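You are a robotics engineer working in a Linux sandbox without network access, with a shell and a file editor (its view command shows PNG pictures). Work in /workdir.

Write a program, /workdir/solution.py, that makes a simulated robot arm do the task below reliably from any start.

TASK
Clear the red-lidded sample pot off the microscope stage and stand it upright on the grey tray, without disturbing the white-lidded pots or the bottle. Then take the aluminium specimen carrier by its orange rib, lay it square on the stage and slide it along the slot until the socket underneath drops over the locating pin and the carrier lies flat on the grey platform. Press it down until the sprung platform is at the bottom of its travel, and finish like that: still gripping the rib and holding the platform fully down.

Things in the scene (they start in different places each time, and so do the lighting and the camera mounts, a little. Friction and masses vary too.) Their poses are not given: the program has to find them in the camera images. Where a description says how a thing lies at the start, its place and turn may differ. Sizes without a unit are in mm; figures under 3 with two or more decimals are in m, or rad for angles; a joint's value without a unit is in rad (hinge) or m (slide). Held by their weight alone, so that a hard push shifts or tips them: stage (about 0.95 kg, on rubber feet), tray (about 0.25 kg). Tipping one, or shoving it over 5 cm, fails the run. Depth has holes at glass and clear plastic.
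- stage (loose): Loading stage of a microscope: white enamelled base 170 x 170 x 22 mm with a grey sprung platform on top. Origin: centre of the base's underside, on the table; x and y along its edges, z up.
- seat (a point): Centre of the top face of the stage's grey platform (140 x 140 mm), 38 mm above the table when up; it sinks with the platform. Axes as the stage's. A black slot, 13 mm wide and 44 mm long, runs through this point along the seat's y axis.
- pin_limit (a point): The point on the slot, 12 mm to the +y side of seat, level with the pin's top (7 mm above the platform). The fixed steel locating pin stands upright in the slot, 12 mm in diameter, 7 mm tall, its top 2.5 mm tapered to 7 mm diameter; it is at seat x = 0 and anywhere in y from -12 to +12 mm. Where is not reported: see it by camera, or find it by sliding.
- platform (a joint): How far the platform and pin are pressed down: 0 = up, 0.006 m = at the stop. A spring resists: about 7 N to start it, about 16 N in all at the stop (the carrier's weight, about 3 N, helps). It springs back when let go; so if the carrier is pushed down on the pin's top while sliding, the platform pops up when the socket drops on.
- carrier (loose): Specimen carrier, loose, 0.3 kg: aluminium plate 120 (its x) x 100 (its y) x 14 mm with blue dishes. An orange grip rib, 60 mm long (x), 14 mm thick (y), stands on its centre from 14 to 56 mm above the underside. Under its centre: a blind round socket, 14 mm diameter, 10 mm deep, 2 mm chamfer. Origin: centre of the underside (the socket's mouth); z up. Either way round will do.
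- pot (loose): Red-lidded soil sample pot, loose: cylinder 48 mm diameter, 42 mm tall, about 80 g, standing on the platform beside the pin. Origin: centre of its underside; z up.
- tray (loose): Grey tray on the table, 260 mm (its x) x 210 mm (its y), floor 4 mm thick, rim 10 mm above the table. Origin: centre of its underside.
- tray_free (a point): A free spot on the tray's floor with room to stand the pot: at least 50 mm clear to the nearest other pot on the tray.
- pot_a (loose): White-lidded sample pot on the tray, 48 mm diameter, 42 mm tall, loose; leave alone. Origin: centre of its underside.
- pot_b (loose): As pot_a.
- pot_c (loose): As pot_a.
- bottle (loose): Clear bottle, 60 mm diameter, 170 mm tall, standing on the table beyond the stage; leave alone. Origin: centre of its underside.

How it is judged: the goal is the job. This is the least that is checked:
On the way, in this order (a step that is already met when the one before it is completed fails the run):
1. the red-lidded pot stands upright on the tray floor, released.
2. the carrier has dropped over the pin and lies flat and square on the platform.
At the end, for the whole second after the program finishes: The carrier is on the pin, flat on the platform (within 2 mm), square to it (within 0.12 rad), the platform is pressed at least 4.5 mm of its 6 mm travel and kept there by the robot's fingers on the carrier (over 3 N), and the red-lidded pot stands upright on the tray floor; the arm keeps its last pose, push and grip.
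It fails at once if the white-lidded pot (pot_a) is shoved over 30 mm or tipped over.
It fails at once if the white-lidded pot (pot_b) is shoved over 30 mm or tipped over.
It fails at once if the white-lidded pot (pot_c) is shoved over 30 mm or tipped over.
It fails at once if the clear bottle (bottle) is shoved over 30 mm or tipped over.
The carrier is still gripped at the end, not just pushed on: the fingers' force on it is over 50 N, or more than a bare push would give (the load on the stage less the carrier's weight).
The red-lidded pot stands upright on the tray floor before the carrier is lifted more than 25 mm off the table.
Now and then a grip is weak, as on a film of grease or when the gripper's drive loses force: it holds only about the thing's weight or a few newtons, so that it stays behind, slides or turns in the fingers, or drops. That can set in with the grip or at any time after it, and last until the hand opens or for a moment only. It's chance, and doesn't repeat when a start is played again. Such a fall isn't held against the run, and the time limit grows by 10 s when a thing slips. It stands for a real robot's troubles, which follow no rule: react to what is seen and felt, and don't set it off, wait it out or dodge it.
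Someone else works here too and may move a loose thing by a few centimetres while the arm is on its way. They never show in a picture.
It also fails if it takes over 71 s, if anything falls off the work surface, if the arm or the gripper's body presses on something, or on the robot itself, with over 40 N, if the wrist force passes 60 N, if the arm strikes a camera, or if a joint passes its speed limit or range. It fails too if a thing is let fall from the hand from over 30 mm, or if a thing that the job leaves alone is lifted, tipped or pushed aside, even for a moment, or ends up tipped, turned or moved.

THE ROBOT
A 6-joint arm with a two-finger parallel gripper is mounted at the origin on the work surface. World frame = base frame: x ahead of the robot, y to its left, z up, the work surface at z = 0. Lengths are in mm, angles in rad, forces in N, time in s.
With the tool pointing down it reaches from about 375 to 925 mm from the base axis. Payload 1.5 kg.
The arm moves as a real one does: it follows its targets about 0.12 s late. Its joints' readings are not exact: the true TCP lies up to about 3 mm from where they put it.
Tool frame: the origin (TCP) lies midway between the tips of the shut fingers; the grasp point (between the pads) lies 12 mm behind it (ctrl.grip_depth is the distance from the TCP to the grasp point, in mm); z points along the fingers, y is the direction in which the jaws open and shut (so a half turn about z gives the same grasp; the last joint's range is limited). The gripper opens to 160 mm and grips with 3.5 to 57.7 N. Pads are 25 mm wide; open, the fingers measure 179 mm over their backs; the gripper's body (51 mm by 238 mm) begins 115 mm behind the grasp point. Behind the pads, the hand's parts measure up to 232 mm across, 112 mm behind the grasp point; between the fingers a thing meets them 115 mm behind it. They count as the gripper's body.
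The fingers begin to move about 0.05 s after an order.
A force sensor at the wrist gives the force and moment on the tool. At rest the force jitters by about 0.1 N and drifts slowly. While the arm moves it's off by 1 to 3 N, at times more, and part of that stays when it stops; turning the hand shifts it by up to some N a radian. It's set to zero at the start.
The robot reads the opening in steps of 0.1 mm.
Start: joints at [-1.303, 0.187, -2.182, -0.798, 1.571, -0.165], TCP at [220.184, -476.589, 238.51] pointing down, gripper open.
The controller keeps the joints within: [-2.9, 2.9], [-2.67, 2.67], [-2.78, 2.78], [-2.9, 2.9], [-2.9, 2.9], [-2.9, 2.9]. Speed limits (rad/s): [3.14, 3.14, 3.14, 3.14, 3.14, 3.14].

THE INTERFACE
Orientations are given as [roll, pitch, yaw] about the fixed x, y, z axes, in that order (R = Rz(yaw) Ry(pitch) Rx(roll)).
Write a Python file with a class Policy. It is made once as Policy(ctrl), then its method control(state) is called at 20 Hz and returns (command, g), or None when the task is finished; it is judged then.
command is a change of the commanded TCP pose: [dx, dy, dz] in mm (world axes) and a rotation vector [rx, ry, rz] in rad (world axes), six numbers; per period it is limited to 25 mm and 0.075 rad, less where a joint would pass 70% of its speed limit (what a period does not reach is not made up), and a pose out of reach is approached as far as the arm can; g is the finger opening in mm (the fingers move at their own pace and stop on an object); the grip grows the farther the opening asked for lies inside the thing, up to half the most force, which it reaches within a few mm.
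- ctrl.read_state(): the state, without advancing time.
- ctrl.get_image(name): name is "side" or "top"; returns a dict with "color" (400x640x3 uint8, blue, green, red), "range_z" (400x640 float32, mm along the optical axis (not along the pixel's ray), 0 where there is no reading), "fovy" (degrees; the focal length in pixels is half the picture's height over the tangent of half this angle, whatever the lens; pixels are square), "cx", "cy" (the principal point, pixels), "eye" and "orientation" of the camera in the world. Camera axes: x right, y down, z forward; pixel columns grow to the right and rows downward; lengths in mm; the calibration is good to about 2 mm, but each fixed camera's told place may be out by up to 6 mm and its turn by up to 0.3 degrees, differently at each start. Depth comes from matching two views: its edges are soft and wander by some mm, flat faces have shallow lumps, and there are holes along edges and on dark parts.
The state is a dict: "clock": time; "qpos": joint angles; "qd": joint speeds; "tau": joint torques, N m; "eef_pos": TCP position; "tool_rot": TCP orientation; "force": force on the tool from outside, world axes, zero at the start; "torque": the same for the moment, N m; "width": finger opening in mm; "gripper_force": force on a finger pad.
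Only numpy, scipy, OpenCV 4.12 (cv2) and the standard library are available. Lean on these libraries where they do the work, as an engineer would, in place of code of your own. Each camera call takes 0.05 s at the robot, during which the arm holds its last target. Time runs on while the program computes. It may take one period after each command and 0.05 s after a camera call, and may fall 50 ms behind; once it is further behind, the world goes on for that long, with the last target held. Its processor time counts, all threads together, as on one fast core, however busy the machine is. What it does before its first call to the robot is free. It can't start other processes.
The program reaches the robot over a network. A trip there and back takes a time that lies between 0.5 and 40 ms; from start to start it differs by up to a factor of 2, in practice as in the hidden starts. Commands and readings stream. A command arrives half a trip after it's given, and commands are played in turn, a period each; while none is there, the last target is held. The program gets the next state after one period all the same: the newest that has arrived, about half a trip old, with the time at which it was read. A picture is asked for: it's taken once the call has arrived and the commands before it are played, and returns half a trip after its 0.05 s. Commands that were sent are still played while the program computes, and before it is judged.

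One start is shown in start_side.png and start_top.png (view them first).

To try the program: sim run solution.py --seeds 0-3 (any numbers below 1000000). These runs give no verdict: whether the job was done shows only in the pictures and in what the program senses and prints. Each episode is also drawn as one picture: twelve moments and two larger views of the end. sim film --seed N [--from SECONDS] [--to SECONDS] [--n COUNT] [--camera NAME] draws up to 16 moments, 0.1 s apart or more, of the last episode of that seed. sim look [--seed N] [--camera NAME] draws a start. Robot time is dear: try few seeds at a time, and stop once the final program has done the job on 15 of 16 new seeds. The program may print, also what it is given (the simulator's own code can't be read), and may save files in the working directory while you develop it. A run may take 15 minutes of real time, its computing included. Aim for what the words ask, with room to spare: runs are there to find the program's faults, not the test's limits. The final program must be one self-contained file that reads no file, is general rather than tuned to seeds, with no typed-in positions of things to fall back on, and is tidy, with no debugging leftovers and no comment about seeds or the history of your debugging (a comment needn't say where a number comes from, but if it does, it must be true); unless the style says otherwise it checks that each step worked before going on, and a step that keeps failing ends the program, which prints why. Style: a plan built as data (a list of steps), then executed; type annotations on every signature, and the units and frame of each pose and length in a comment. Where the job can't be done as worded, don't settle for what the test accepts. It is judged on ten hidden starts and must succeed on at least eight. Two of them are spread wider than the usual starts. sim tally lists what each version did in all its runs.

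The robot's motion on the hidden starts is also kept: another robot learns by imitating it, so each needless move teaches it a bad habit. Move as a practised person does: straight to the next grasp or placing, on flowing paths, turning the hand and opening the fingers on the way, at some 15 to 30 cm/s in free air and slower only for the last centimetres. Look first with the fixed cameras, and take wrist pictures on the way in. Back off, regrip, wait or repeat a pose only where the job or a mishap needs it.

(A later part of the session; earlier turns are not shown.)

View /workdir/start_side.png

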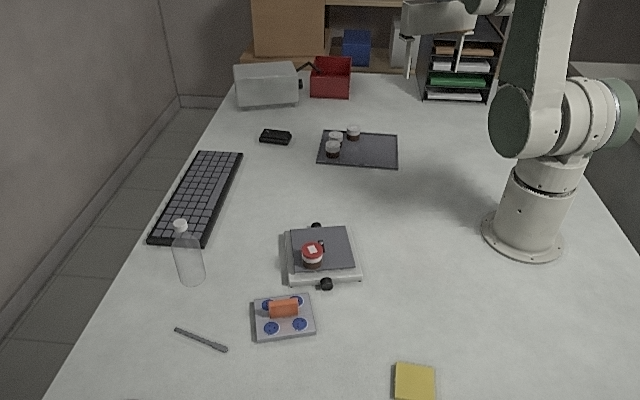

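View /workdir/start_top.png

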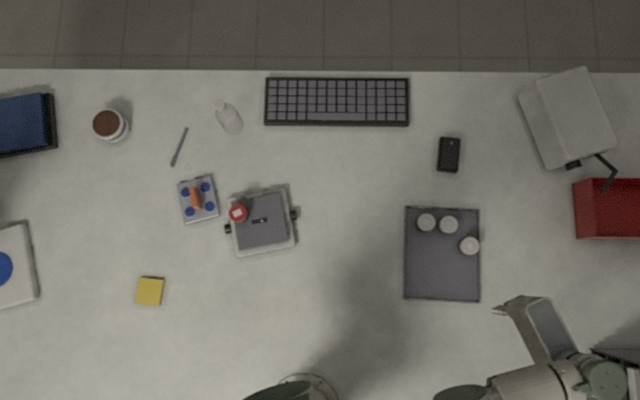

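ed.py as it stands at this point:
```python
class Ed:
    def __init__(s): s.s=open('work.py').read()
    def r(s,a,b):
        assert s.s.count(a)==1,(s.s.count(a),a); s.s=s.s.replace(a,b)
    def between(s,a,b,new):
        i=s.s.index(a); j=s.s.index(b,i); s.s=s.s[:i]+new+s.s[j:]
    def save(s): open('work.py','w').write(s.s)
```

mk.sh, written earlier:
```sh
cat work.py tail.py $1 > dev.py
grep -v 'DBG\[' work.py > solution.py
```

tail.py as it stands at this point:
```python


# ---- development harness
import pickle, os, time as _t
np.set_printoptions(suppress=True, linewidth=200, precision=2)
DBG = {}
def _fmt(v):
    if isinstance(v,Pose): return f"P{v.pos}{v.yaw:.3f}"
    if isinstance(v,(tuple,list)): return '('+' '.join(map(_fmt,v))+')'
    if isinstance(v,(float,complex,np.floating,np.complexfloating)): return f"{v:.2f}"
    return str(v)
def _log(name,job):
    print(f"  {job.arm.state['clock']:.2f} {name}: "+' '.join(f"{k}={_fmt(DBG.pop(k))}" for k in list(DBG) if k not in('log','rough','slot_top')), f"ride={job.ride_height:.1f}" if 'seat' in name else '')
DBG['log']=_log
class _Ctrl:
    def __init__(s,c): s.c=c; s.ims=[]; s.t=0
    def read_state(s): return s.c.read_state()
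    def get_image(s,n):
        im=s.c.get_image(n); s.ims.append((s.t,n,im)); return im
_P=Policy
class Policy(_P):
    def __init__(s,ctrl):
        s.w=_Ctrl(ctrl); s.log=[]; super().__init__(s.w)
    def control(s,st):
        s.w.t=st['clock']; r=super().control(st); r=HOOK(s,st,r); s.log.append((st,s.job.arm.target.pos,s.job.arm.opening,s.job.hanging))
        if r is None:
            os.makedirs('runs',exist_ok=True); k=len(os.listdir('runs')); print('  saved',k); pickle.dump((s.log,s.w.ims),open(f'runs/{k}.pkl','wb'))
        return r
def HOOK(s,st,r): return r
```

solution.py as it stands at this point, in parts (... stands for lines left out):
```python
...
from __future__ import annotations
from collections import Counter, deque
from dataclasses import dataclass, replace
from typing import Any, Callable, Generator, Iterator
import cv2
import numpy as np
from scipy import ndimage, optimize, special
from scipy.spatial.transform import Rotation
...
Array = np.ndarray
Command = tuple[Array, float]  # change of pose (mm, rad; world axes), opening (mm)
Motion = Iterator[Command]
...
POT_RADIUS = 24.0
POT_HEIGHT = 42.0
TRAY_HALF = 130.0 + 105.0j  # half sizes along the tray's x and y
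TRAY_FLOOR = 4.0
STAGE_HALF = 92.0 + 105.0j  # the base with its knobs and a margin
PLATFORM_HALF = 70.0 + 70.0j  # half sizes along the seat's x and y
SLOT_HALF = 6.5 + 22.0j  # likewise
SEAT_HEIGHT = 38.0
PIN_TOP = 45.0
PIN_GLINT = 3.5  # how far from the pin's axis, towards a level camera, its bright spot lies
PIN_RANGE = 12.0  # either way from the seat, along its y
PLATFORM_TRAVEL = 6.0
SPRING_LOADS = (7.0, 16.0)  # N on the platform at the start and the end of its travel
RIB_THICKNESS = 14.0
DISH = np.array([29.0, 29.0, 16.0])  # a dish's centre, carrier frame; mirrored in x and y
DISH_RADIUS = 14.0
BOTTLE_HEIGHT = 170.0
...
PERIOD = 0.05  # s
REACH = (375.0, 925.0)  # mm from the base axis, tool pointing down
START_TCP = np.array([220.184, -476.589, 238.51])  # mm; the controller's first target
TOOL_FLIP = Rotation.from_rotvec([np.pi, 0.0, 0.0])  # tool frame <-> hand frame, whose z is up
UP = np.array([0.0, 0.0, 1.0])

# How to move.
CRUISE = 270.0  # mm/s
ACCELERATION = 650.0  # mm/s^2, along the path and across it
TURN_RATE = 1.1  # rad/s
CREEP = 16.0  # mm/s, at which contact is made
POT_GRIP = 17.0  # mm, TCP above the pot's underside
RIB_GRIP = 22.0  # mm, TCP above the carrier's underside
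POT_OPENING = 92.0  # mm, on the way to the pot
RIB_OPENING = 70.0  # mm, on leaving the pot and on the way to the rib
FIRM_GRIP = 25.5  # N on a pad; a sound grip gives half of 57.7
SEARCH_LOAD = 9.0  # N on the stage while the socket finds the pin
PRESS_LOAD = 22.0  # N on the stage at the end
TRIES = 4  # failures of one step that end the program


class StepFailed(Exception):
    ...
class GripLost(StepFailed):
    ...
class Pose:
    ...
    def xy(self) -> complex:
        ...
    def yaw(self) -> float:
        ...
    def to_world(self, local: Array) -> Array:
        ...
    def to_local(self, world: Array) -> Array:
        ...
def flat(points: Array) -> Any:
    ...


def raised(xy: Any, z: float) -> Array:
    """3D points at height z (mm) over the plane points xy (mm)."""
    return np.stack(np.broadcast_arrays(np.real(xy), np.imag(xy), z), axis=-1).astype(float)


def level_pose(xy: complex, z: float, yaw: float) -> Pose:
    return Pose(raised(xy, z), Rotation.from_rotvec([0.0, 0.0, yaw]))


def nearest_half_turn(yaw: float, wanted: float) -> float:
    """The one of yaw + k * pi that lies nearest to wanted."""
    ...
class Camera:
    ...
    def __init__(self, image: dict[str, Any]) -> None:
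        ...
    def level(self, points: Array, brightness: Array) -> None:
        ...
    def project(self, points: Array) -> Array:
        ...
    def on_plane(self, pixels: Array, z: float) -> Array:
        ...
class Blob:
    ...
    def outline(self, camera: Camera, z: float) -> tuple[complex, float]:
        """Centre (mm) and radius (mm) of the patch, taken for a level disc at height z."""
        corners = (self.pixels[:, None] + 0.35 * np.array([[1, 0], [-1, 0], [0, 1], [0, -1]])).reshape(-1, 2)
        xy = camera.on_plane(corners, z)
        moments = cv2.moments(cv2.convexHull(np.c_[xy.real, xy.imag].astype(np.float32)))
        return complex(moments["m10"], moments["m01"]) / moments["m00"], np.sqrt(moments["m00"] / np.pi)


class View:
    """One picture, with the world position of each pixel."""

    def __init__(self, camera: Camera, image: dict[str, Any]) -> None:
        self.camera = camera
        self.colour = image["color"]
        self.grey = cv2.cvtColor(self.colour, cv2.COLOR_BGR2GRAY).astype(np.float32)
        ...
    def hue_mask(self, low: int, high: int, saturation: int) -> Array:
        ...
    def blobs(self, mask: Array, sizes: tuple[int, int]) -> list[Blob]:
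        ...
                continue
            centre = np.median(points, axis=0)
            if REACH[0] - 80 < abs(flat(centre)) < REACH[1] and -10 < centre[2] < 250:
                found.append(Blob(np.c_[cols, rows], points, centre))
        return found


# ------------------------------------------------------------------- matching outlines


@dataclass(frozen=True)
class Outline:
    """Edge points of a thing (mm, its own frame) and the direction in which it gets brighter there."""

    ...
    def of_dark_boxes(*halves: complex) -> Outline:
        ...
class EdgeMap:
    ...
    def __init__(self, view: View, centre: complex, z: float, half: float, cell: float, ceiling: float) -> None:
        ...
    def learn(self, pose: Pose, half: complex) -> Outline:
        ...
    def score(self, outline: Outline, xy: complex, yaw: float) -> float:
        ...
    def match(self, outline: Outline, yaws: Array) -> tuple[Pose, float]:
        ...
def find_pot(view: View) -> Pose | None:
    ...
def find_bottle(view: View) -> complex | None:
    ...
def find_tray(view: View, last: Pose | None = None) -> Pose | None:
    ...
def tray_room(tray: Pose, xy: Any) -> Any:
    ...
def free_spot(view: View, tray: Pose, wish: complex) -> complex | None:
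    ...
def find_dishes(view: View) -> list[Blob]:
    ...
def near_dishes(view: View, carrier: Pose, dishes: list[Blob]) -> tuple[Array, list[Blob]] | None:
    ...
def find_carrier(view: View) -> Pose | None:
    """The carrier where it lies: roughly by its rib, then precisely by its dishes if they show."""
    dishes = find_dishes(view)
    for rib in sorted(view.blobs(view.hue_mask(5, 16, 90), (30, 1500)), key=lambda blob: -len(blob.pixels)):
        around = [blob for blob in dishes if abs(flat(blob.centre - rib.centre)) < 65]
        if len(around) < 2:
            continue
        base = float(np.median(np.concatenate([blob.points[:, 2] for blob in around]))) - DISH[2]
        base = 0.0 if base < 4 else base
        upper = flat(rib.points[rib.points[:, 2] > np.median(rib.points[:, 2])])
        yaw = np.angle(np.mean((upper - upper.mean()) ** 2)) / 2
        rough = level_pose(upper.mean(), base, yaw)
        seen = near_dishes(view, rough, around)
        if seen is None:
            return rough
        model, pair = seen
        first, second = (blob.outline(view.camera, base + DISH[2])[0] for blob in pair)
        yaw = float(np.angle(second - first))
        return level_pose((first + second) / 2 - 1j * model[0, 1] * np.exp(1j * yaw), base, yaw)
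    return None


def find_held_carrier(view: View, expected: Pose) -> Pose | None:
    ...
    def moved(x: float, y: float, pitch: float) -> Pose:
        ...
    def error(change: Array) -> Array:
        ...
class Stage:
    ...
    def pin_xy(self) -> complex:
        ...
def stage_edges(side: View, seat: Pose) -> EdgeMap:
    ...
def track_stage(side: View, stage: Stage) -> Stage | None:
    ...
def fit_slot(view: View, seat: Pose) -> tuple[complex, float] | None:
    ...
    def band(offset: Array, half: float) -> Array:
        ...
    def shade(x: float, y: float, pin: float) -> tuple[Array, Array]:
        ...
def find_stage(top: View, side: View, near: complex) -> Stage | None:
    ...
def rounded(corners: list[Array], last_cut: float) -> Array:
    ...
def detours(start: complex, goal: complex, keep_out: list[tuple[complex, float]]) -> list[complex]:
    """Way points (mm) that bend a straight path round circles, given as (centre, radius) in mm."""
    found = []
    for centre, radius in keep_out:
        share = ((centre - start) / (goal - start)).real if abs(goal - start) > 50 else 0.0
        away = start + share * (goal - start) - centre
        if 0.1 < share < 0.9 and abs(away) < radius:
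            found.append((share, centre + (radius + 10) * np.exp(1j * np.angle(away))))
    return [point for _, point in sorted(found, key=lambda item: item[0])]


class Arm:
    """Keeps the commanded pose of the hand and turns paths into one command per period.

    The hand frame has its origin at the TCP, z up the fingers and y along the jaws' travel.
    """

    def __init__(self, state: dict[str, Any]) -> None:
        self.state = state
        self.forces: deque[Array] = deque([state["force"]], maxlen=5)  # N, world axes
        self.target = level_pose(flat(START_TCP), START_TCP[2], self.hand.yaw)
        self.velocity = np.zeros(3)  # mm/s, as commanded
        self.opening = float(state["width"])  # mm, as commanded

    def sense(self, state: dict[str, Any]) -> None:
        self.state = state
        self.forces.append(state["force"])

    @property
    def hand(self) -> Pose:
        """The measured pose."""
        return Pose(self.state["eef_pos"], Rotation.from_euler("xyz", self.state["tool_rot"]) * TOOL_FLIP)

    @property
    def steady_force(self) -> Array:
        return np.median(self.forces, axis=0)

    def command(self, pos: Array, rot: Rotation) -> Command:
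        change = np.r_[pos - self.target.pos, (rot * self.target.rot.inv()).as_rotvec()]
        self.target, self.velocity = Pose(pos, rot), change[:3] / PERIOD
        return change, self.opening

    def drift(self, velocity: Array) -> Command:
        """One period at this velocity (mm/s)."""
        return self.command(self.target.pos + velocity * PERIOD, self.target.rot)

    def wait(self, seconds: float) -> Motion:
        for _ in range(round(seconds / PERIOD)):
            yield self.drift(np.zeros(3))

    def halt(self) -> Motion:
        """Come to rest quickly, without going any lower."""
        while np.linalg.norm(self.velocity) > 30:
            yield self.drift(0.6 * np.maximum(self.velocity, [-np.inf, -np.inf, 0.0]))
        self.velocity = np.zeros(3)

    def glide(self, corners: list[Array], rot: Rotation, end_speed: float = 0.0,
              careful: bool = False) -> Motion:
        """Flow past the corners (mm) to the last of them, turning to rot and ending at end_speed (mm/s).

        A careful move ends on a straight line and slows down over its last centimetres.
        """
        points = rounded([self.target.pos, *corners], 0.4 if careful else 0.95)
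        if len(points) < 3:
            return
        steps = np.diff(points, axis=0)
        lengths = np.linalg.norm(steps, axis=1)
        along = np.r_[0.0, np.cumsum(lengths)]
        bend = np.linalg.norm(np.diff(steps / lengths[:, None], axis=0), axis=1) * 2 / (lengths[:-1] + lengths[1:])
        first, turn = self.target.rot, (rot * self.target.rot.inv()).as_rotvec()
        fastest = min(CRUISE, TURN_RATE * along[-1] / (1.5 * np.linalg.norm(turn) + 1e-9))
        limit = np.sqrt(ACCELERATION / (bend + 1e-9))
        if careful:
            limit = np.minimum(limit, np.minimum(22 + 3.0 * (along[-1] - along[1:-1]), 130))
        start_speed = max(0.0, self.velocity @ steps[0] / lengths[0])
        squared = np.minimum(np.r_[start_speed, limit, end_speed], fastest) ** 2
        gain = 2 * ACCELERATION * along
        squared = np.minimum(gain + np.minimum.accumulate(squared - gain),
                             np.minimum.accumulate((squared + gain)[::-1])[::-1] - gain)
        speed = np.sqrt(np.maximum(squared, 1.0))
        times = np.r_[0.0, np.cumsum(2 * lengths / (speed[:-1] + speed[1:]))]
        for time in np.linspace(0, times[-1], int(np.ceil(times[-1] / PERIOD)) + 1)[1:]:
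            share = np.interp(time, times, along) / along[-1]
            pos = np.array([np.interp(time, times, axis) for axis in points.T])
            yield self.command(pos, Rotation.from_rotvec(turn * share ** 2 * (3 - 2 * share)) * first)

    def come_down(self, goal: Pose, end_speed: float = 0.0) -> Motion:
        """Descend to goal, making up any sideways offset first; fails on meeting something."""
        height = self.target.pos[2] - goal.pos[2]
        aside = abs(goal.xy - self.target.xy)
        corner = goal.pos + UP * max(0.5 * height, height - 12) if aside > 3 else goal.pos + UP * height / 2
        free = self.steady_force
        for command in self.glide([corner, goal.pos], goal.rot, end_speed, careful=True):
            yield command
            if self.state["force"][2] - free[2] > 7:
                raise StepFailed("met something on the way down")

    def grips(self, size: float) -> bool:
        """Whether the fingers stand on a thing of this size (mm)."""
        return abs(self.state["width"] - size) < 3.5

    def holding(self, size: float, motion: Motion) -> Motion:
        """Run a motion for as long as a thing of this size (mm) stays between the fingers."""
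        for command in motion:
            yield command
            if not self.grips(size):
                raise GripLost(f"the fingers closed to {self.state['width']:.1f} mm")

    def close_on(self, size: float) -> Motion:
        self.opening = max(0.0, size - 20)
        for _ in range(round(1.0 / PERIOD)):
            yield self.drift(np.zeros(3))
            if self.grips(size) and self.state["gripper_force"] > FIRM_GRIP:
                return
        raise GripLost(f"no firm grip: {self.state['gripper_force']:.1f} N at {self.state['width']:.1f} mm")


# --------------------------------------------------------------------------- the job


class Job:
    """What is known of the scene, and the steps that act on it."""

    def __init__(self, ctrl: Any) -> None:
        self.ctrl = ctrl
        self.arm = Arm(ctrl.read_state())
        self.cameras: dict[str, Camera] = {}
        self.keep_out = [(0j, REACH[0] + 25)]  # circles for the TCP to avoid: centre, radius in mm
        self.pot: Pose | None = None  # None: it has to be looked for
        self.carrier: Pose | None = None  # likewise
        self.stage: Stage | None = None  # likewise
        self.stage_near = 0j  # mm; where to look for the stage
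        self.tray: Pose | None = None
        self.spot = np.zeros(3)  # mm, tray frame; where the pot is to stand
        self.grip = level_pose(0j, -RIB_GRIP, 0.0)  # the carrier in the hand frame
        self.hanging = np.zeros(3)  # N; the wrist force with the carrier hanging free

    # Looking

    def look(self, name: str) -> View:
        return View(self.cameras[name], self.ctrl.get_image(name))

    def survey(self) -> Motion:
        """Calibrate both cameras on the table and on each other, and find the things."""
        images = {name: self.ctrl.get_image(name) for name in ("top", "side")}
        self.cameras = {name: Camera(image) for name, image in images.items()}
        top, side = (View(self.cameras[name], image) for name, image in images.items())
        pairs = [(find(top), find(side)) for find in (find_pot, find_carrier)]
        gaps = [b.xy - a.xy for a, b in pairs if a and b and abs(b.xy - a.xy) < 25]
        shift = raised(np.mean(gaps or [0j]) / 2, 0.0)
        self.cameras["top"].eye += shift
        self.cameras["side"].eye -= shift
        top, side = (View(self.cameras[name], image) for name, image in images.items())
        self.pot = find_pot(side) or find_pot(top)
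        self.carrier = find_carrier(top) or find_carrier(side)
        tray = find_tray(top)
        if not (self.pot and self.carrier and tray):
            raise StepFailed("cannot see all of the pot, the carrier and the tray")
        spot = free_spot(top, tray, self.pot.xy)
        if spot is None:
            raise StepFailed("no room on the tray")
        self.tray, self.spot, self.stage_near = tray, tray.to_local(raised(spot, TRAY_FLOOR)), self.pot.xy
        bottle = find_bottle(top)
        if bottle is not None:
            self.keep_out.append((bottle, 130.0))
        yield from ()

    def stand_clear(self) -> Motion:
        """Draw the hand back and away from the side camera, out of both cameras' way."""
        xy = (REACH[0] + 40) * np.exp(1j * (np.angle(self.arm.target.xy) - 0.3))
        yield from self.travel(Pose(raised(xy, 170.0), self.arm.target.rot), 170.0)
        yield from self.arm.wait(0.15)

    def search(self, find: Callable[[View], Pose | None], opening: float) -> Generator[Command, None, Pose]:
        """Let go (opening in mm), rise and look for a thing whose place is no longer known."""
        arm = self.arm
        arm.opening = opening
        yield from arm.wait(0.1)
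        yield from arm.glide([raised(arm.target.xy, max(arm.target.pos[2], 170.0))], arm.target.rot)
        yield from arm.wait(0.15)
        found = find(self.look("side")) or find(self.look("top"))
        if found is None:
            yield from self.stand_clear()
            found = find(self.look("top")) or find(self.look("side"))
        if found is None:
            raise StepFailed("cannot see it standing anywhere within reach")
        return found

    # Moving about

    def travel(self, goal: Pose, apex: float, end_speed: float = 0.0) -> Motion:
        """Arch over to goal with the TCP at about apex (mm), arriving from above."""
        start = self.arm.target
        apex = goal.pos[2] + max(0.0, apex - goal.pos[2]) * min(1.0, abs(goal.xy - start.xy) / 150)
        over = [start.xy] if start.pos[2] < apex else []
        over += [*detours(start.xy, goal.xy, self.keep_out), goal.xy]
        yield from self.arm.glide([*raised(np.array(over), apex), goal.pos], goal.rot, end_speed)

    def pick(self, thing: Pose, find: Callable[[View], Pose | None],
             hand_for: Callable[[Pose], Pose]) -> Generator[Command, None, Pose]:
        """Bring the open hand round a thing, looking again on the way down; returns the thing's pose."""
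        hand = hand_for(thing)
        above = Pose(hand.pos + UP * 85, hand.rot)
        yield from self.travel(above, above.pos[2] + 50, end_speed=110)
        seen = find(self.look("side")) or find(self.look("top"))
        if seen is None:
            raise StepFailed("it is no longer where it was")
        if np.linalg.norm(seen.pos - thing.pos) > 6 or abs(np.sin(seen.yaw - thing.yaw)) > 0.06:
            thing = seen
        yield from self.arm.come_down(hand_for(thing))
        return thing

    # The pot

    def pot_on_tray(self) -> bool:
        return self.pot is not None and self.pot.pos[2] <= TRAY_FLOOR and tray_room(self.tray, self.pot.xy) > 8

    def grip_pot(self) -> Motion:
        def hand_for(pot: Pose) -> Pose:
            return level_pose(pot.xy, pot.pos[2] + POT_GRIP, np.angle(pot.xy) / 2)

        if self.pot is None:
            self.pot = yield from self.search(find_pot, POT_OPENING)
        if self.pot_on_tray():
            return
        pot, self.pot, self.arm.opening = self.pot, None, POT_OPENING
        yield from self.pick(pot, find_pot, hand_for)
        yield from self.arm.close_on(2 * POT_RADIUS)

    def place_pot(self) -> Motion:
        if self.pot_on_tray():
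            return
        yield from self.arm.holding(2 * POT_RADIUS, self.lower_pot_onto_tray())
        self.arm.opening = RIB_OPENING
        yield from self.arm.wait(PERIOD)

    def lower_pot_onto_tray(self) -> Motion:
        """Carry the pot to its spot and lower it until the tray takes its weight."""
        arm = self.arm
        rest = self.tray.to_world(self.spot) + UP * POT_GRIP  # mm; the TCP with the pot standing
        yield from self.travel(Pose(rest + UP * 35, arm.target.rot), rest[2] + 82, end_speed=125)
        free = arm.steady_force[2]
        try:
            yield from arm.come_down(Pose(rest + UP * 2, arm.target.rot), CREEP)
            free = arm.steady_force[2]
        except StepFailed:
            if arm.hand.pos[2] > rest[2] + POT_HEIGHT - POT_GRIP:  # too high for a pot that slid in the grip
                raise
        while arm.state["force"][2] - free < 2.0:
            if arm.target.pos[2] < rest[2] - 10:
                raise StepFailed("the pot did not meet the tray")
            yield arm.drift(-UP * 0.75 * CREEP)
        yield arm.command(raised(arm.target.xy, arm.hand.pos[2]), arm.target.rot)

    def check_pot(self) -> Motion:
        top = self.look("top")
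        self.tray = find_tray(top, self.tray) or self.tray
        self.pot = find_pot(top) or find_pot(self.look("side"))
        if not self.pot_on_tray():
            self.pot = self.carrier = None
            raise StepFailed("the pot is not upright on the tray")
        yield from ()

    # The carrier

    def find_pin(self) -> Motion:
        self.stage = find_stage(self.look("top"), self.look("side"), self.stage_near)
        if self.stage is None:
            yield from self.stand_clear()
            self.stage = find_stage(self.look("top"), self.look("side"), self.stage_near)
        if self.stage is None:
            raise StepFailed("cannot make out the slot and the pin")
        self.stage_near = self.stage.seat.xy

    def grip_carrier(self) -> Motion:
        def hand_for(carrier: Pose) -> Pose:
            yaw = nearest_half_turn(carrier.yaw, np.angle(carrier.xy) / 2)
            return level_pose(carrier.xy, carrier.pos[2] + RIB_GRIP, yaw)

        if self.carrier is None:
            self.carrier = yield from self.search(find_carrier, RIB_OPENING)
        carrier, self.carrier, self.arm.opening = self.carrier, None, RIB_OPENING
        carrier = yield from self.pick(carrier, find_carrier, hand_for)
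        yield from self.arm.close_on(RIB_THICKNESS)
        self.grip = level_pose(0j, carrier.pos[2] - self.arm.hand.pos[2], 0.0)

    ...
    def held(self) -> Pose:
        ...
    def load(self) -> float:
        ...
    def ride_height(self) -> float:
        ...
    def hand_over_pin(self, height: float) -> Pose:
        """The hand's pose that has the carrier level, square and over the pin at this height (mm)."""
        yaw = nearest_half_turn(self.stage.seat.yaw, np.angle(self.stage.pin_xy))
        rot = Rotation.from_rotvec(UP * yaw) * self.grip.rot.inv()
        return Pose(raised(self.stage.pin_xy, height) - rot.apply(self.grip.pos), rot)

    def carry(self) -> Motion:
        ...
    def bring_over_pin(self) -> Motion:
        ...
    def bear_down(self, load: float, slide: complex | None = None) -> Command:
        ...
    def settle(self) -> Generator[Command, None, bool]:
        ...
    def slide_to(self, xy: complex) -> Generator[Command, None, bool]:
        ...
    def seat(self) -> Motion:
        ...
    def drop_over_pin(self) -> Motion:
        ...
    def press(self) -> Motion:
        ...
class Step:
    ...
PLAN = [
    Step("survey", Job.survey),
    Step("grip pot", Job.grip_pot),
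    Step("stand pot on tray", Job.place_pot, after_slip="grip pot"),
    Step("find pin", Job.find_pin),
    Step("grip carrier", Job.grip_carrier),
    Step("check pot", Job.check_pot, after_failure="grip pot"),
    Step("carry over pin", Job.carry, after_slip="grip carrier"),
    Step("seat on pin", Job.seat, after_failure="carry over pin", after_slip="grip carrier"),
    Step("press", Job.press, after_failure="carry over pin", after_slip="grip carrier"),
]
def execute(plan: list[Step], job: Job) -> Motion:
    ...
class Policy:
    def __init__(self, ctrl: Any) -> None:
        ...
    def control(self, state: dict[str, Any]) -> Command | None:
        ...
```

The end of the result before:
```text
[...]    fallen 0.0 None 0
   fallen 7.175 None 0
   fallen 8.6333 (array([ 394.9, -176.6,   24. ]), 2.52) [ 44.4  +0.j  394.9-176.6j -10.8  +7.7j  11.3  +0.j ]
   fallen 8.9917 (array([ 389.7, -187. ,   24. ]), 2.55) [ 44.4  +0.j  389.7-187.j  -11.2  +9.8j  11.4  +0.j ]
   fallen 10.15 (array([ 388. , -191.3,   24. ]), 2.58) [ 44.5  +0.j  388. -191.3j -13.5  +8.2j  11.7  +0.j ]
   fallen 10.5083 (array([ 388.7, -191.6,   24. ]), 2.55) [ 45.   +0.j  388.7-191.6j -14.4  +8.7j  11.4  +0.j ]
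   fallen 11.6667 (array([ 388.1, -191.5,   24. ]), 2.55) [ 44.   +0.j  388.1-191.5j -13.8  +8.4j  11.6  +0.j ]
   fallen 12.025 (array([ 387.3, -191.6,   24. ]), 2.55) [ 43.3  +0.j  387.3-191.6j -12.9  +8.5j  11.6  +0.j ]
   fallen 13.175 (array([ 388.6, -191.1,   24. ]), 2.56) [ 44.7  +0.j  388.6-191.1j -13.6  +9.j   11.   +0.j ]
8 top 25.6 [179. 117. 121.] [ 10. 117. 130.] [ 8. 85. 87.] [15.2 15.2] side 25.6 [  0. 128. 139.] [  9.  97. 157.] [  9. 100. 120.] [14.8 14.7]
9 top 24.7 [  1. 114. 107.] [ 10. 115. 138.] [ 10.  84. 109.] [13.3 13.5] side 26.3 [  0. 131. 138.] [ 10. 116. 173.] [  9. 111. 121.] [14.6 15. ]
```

```bash
cd /workdir; python3 - <<'E'
from ed import Ed
e=Ed()
e.r("red_patches(view, 70,","red_patches(view, 65,")
e.r("view.hue_mask(5, 16, 90)","view.hue_mask(5, 16, 72)")
e.r('''def find_fallen_pot(top: View, near: complex, radius: float) -> Pose | None:
    """The red-lidded pot lying on its side within radius (mm) of near, by the lid's red band.

    The pose is that of its middle, with x pointing to the lid.
    """
''','''class FallenPot(Pose):
    """The pose of the middle of a pot that lies on its side, with x pointing to the lid."""


def find_fallen_pot(top: View, near: complex, radius: float) -> FallenPot | None:
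    """The red-lidded pot lying on its side within radius (mm) of near, by the lid's red band."""
''')
e.r("return level_pose(middle, max(POT_RADIUS, crest - POT_RADIUS), yaw)","return FallenPot(raised(middle, max(POT_RADIUS, crest - POT_RADIUS + 2)), yawed(yaw))")
e.r("def level_pose(",'''def yawed(yaw: float) -> Rotation:
    return Rotation.from_rotvec(UP * yaw)


def level_pose(''')
e.r("Rotation.from_rotvec([0.0, 0.0, yaw]))","yawed(yaw))")
e.r("Rotation.from_rotvec(UP * yaw) * self.grip","yawed(yaw) * self.grip")
e.r("FIRM_GRIP =","RIGHTING_TILT = 1.1  # rad, of the hand that sets a fallen pot down; the pot rocks the rest of the way\nPOT_RANGE = 280.0  # mm from its last known place, within which the pot is looked for\nFIRM_GRIP =")
e.r("        self.stage_near = 0j  # mm; where to look for the stage\n","""        self.pot_near = complex(np.mean(REACH))  # mm; where to look for the pot
        self.carrier_near = self.stage_near = 0j  # mm; likewise
        self.lid_side = 0.0  # +1 or -1: the held pot's lid points along the hand's x; 0: it is upright
""")
e.between("        pairs = [(find","        gaps =","""        pairs = [[find_pot(view, self.pot_near, 450) for view in (top, side)],
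                 [find_carrier(view) for view in (top, side)]]
""")
e.r("self.pot = find_pot(side) or find_pot(top)","self.pot = find_pot(side, self.pot_near, 450) or find_pot(top, self.pot_near, 450)")
e.between("        self.tray, self.spot, self.stage_near","        bottle =","""        self.tray, self.spot = tray, tray.to_local(raised(spot, TRAY_FLOOR))
        self.pot_near = self.stage_near = self.pot.xy
""")
e.between("    def stand_clear(","    # Moving about",'''    def stand_clear(self, place: complex) -> Motion:
        """Move the hand to where it hides this place (mm) from neither camera."""
        xy = (REACH[0] + 40) * np.exp(1j * max(np.angle(place) - 0.6, np.angle(flat(START_TCP))))
        yield from self.travel(level_pose(xy, LOOK_HEIGHT, self.arm.target.yaw), LOOK_HEIGHT)
        yield from self.arm.wait(0.15)

    def search(self, find: Finder, near: complex, opening: float) -> Generator[Command, None, Pose]:
        """Let go (opening in mm), rise and look for a thing that was last near this place (mm)."""
        arm = self.arm
        arm.opening = opening
        yield from arm.wait(0.1)
        yield from arm.glide([raised(arm.target.xy, LOOK_HEIGHT)], yawed(arm.target.yaw))
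        yield from arm.wait(0.15)
        found = find(self.look("side")) or find(self.look("top"))
        if found is None:
            yield from self.stand_clear(near)
            found = find(self.look("top")) or find(self.look("side"))
        if found is None:
            raise StepFailed("cannot see it anywhere within reach")
        return found

''')
e.r("POT_GRIP = ","LOOK_HEIGHT = 160.0  # mm, of the TCP while looking for a lost thing\nPOT_GRIP = ")
e.r("class View:","class View:")
e.r("# ------------------------------------------------------------------- matching","Finder = Callable[[View], Pose | None]\n\n\n# ------------------------------------------------------------------- matching")
e.between("    def pick(","    def lower_pot_onto_tray",'''    def reach_round(self, thing: Pose, hand_for: Callable[[Pose], Pose],
                    find: Finder | None) -> Generator[Command, None, Pose]:
        """Bring the open hand round a thing and return the thing's pose.

        With a finder, the side camera checks on the way down that the thing has not been moved.
        """
        hand = hand_for(thing)
        if abs(hand.xy) < REACH[0] - 15:
            raise StepFailed("it lies too near the robot's base")
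        above = Pose(hand.pos + UP * 85, hand.rot)
        yield from self.travel(above, above.pos[2] + 50, end_speed=110)
        seen = find(self.look("side")) if find else thing
        DBG['pick']=seen and seen.pos-thing.pos
        if seen is None:
            raise StepFailed("it cannot be seen where it was")
        if np.linalg.norm(seen.pos - thing.pos) > 7 or abs(np.sin(seen.yaw - thing.yaw)) > 0.06:
            thing = seen
        yield from self.arm.come_down(hand_for(thing))
        return thing

    # The pot

    def see_pot(self, view: View) -> Pose | None:
        pot = find_pot(view, self.pot_near, POT_RANGE)
        if pot is None and view.camera is self.cameras["top"]:
            return find_fallen_pot(view, self.pot_near, POT_RANGE)
        return pot

    def pot_on_tray(self) -> bool:
        return self.pot is not None and self.pot.pos[2] <= TRAY_FLOOR and tray_room(self.tray, self.pot.xy) > 8

    def let_roll_out(self, pot: Pose) -> Generator[Command, None, Pose]:
        """Watch a fallen pot until it lies still."""
        for _ in range(15):
            self.pot_near = pot.xy
            yield from self.arm.wait(0.5)
            pot = self.see_pot(self.look("top"))
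            if pot is None:
                break
            if abs(pot.xy - self.pot_near) < 2.5:
                return pot
        raise StepFailed("the pot has rolled away")

    def hand_for_pot(self, pot: Pose) -> Pose:
        if isinstance(pot, FallenPot):
            yaw = nearest_half_turn(pot.yaw, np.angle(self.tray.xy))
            return level_pose(pot.xy, pot.pos[2] - self.ctrl.grip_depth, yaw)
        return level_pose(pot.xy, pot.pos[2] + POT_GRIP, np.angle(pot.xy) / 2)

    def grip_pot(self) -> Motion:
        pot, self.pot, check = self.pot, None, self.see_pot
        if pot is None:
            pot, check = (yield from self.search(self.see_pot, self.pot_near, POT_OPENING)), None
        if isinstance(pot, FallenPot):
            pot = yield from self.let_roll_out(pot)
        self.pot_near, self.arm.opening = pot.xy, POT_OPENING
        if self.on_tray(pot):
            self.pot = pot
            return
        yield from self.reach_round(pot, self.hand_for_pot, check)
        yield from self.arm.close_on(2 * POT_RADIUS)
        self.lid_side = np.sign(np.cos(pot.yaw - self.arm.target.yaw)) if isinstance(pot, FallenPot) else 0.0

    def place_pot(self) -> Motion:
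        arm = self.arm
        if self.pot is not None:  # it slipped and landed upright on the tray
            return
        try:
            yield from arm.holding(2 * POT_RADIUS, self.lower_pot_onto_tray())
        finally:
            self.pot_near = arm.hand.xy
        arm.opening = RIB_OPENING
        yield from arm.wait(PERIOD)
        if self.lid_side:
            yield from arm.wait(0.3)
            yield from arm.glide([arm.target.pos + UP * 60], arm.target.rot, end_speed=100)
            yield from arm.glide([raised(arm.target.xy, LOOK_HEIGHT)], yawed(np.angle(arm.target.xy)))

    def hand_over_spot(self) -> Pose:
        """The hand's pose as the pot meets the tray; a fallen pot is swung up with the hand leaning sideways."""
        spot = self.tray.to_world(self.spot)
        if not self.lid_side:
            return Pose(spot + UP * POT_GRIP, self.arm.target.rot)
        turns = np.angle(flat(spot)) - self.lid_side * np.pi / 2, -self.lid_side * RIGHTING_TILT
        rot = Rotation.from_euler("ZY", turns)
        middle = POT_HEIGHT / 2 * np.sin(RIGHTING_TILT) + POT_RADIUS * np.cos(RIGHTING_TILT)
        return Pose(spot + UP * middle - rot.apply(UP * self.ctrl.grip_depth), rot)

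''')
e.r('''    def pot_on_tray(self) -> bool:
        return self.pot is not None and self.pot.pos[2] <= TRAY_FLOOR and tray_room(self.tray, self.pot.xy) > 8''','''    def on_tray(self, pot: Pose | None) -> bool:
        """Whether this pot stands upright on the tray's floor, clear of the rim."""
        return pot is not None and pot.pos[2] <= TRAY_FLOOR and tray_room(self.tray, pot.xy) > 8''')
e.between("        arm = self.arm\n        rest =","    # The carrier",'''        arm, rest = self.arm, self.hand_over_spot()
        yield from self.travel(Pose(rest.pos + UP * 35, rest.rot), rest.pos[2] + 82, end_speed=125)
        free = arm.steady_force[2]
        try:
            yield from arm.come_down(Pose(rest.pos + UP * 2, rest.rot), CREEP)
            free = arm.steady_force[2]
        except StepFailed:
            if arm.hand.pos[2] > rest.pos[2] + POT_HEIGHT - POT_GRIP:  # too high for a pot that slid in the grip
                raise
        while arm.state["force"][2] - free < 2.0:
            if arm.target.pos[2] < rest.pos[2] - 10:
                raise StepFailed("the pot did not meet the tray")
            yield arm.drift(-UP * 0.75 * CREEP)
        DBG['touch']=arm.hand.pos[2]-rest.pos[2]
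        yield arm.command(raised(arm.target.xy, arm.hand.pos[2]), arm.target.rot)

    def check_pot(self) -> Motion:
        top = self.look("top")
        self.tray = find_tray(top, self.tray) or self.tray
        DBG['potroom']=self.see_pot(top) and tray_room(self.tray,self.see_pot(top).xy)
        if not (self.on_tray(self.see_pot(top)) or self.on_tray(self.see_pot(self.look("side")))):
            self.pot = None
            raise StepFailed("the pot is not upright on the tray")
        yield from ()

''')
e.r("""            yield from self.stand_clear()
            self.stage = find_stage""","""            yield from self.stand_clear(self.stage_near)
            self.stage = find_stage""")
e.r("""            yield from self.stand_clear()
            yield from self.find_pin""","""            yield from self.stand_clear(self.stage_near)
            yield from self.find_pin""")
e.between("        if self.carrier is None:\n            self.carrier = yield","        yield from self.arm.close_on(RIB",'''        carrier, self.carrier, check = self.carrier, None, find_carrier
        if carrier is None:
            carrier, check = (yield from self.search(find_carrier, self.arm.hand.xy, RIB_OPENING)), None
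        self.arm.opening = RIB_OPENING
        carrier = yield from self.reach_round(carrier, hand_for, check)
''')
e.r("self.carrier_near = self.stage_near = 0j  # mm; likewise","self.stage_near = 0j  # mm; likewise the stage")
e.save()
E
sh mk.sh hook_drop.py; sim run dev.py --seeds 7-9
```

```text
seed 7: stopped at 8.82 s: the program stopped with an error, or used up its computing time (8.82 s, 0.1 s of it while the program computed)
  peaks (forces smoothed over 0.04 s; joint_speed as a share of its limit): {'wrist_N': 2.49, 'joint_speed': 0.22}
  printed:
    Traceback (most recent call last):
      File "/workdir/dev.py", line 1114, in control
        s.w.t=st['clock']; r=super().control(st); r=HOOK(s,st,r); s.log.append((st,s.job.arm.target.pos,s.job.arm.opening,s.job.hanging))
                             ~~~~~~~~~~~~~~~^^^^
      File "/workdir/dev.py", line 1089, in control
        return next(self.commands, None)
      File "/workdir/dev.py", line 1066, in execute
        yield from step.action(job)
      File "/workdir/dev.py", line 830, in grip_pot
        yield from self.reach_round(pot, self.hand_for_pot, check)
      File "/workdir/dev.py", line 776, in reach_round
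        hand = hand_for(thing)
      File "/workdir/dev.py", line 817, in hand_for_pot
        return level_pose(pot.xy, pot.pos[2] - self.ctrl.grip_depth, yaw)
                                               ^^^^^^^^^^^^^^^^^^^^
    AttributeError: '_Ctrl' object has no attribute 'grip_depth'
      0.00 survey: pot=(82.68 26.39) radii=(15.18 15.15) tray=0.88 room=51.00 
      4.33 grip pot: pot=(82.45 26.39) pick=[-0.  0.  0.] 
      INJECT drop 70 5.175
      5.58 FAIL stand pot on tray:  
    5.6 s, 'stand pot on tray' failed: the fingers closed to 39.9 mm
seed 8: stopped at 9.86 s: the program stopped with an error, or used up its computing time (9.86 s, 0.11 s of it while the program computed)
  peaks (forces smoothed over 0.04 s; joint_speed as a share of its limit): {'wrist_N': 2.46, 'joint_speed': 0.21}
  printed:
    Traceback (most recent call last):
      File "/workdir/dev.py", line 1114, in control
        s.w.t=st['clock']; r=super().control(st); r=HOOK(s,st,r); s.log.append((st,s.job.arm.target.pos,s.job.arm.opening,s.job.hanging))
                             ~~~~~~~~~~~~~~~^^^^
      File "/workdir/dev.py", line 1089, in control
        return next(self.commands, None)
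      File "/workdir/dev.py", line 1066, in execute
        yield from step.action(job)
      File "/workdir/dev.py", line 830, in grip_pot
        yield from self.reach_round(pot, self.hand_for_pot, check)
      File "/workdir/dev.py", line 776, in reach_round
        hand = hand_for(thing)
      File "/workdir/dev.py", line 817, in hand_for_pot
        return level_pose(pot.xy, pot.pos[2] - self.ctrl.grip_depth, yaw)
                                               ^^^^^^^^^^^^^^^^^^^^
    AttributeError: '_Ctrl' object has no attribute 'grip_depth'
      0.00 survey: pot=(81.89 26.04) radii=(13.68 14.52) tray=0.85 room=48.54 
      4.58 grip pot: pot=(82.06 26.06) pick=[-0.15 -0.6   0.  ] 
      INJECT drop 70 5.4333
      5.83 FAIL stand pot on tray:  
    5.8 s, 'stand pot on tray' failed: the fingers closed to 39.9 mm
seed 9: ran (12.82 s, 0.1 s of it while the program computed)
  peaks (forces smoothed over 0.04 s; joint_speed as a share of its limit): {'wrist_N': 2.43, 'joint_speed': 0.21}; upsets: ['carrier was moved 22 mm at 3.8 s']
  printed:
      0.00 survey: pot=(81.24 24.58) radii=(13.96 14.29) tray=0.84 room=51.00 
      4.56 grip pot: pot=(82.51 25.23) pick=[-0.39 -0.51  0.  ] 
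      INJECT drop 260 6.1083
      6.51 FAIL stand pot on tray:  
    6.5 s, 'stand pot on tray' failed: the fingers closed to 38.4 mm
      9.57 FAIL grip pot:  
    9.6 s, 'grip pot' failed: cannot see it anywhere within reach
      10.18 FAIL grip pot:  
    10.2 s, 'grip pot' failed: cannot see it anywhere within reach
      10.80 FAIL grip pot:  
    10.8 s, 'grip pot' failed: cannot see it anywhere within reach
      11.41 FAIL grip pot:  
    11.4 s, 'grip pot' failed: cannot see it anywhere within reach
    Giving up: 'grip pot' failed 4 times.
      saved 10
seed 7 drawn, picture: /workdir/pics/film_22_7.png
seed 8 drawn, picture: /workdir/pics/film_22_8.png
seed 9 drawn, picture: /workdir/pics/film_22_9.png
3 run
```

View /workdir/pics/film_22_9.png

```bash
cd /workdir; sed -i 's/s.c=c; s.ims/s.c=c; s.grip_depth=c.grip_depth; s.ims/' tail.py; wc -l work.py; grep -n '^ *def \|^class ' work.py | awk '{print $1,$2,$3}' | cut -d'(' -f1 | tr '\n' ' '
```

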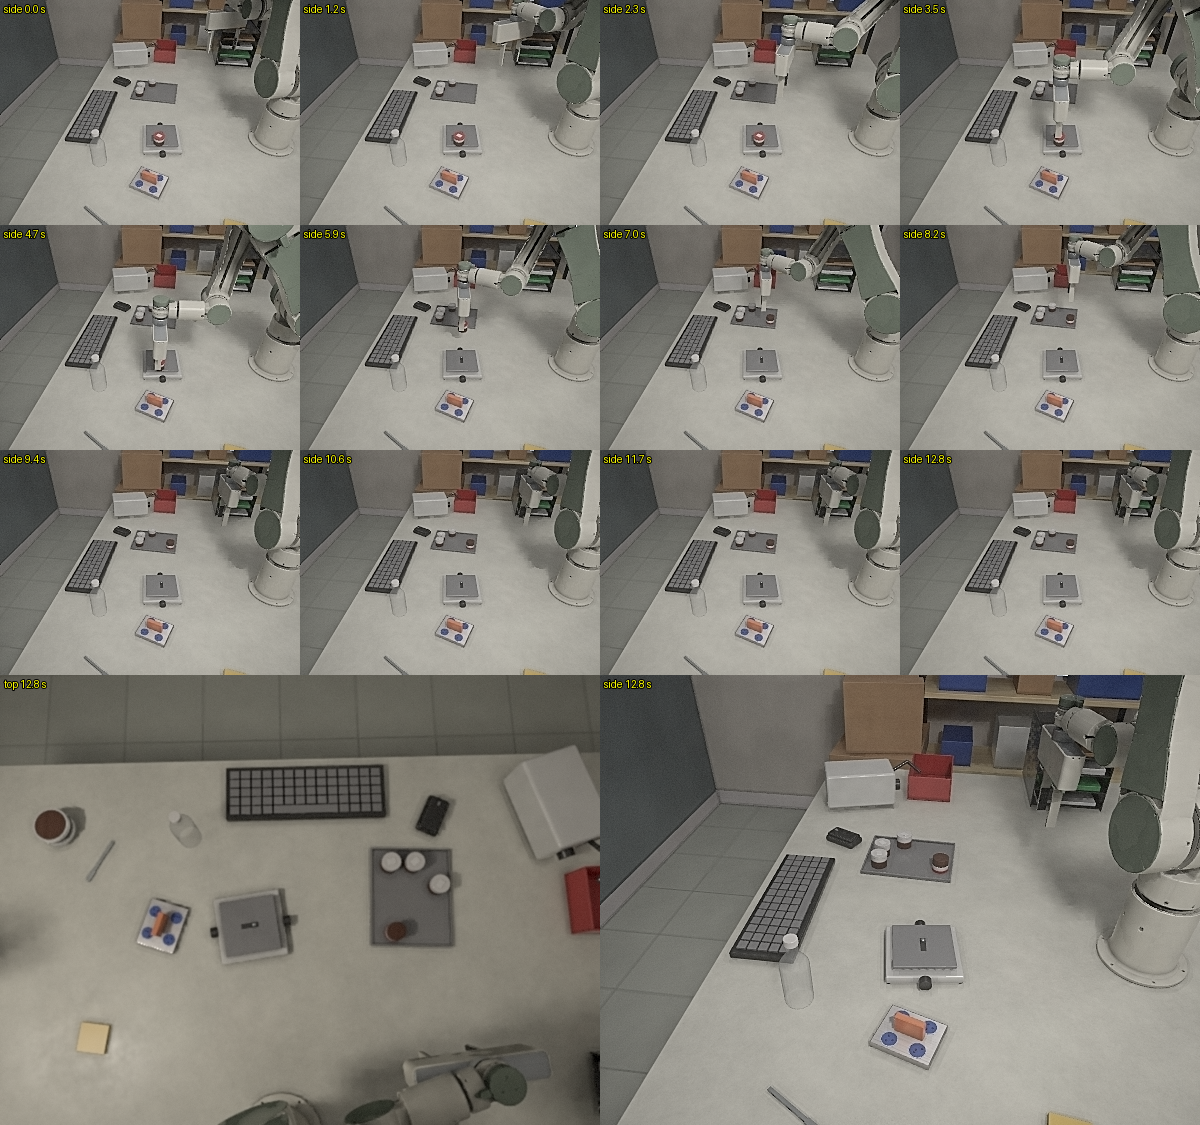

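```text
1089 work.py
68:class StepFailed 72:class GripLost 77:class Pose:  82: def xy 86: def yaw 89: def to_world 92: def to_local 96:def flat 101:def raised 106:def yawed 110:def level_pose 114:def nearest_half_turn 122:class Camera:  125: def __init__ 143: def level 155: def project 160: def on_plane 167:class Blob:  174: def outline 182:class View:  185: def __init__ 196: def hue_mask 199: def blobs 223:class Outline:  230: def of_dark_boxes 240:class EdgeMap:  247: def __init__ 262: def learn 269: def score 276: def match 300:def red_patches 307:def find_pot 326:class FallenPot 330:def find_fallen_pot 332: def redness 350:def find_bottle 357:def find_tray 369:def tray_room 375:def free_spot 394:def find_dishes 399:def near_dishes 417:def find_carrier 440:def find_held_carrier 453: def moved 456: def error 467:class Stage:  473: def pin_xy 477:def stage_edges 481:def track_stage 489:def fit_slot 500: def band 503: def shade 524:def find_stage 545:def rounded 568:def detours 579:class Arm:  585: def __init__ 592: def sense 597: def hand 602: def steady_force 605: def command 610: def drift 614: def wait 618: def halt 624: def glide 654: def come_down 665: def grips 669: def holding 676: def close_on 688:class Job:  691: def __init__ 709: def look 712: def survey 739: def stand_clear 745: def search 762: def travel 770: def reach_round 792: def see_pot 798: def on_tray 802: def let_roll_out 814: def hand_for_pot 820: def grip_pot 834: def place_pot 849: def hand_over_spot 859: def lower_pot_onto_tray 877: def check_pot 888: def find_pin 897: def grip_carrier 898: def hand_for 911: def held 917: def load 922: def ride_height 927: def hand_over_pin 933: def carry 936: def bring_over_pin 957: def bear_down 973: def settle 986: def slide_to 995: def seat 998: def drop_over_pin 1013: def press 1038:class Step:  1058:def execute 1082:class Policy:  1083: def __init__ 1087: def control
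```

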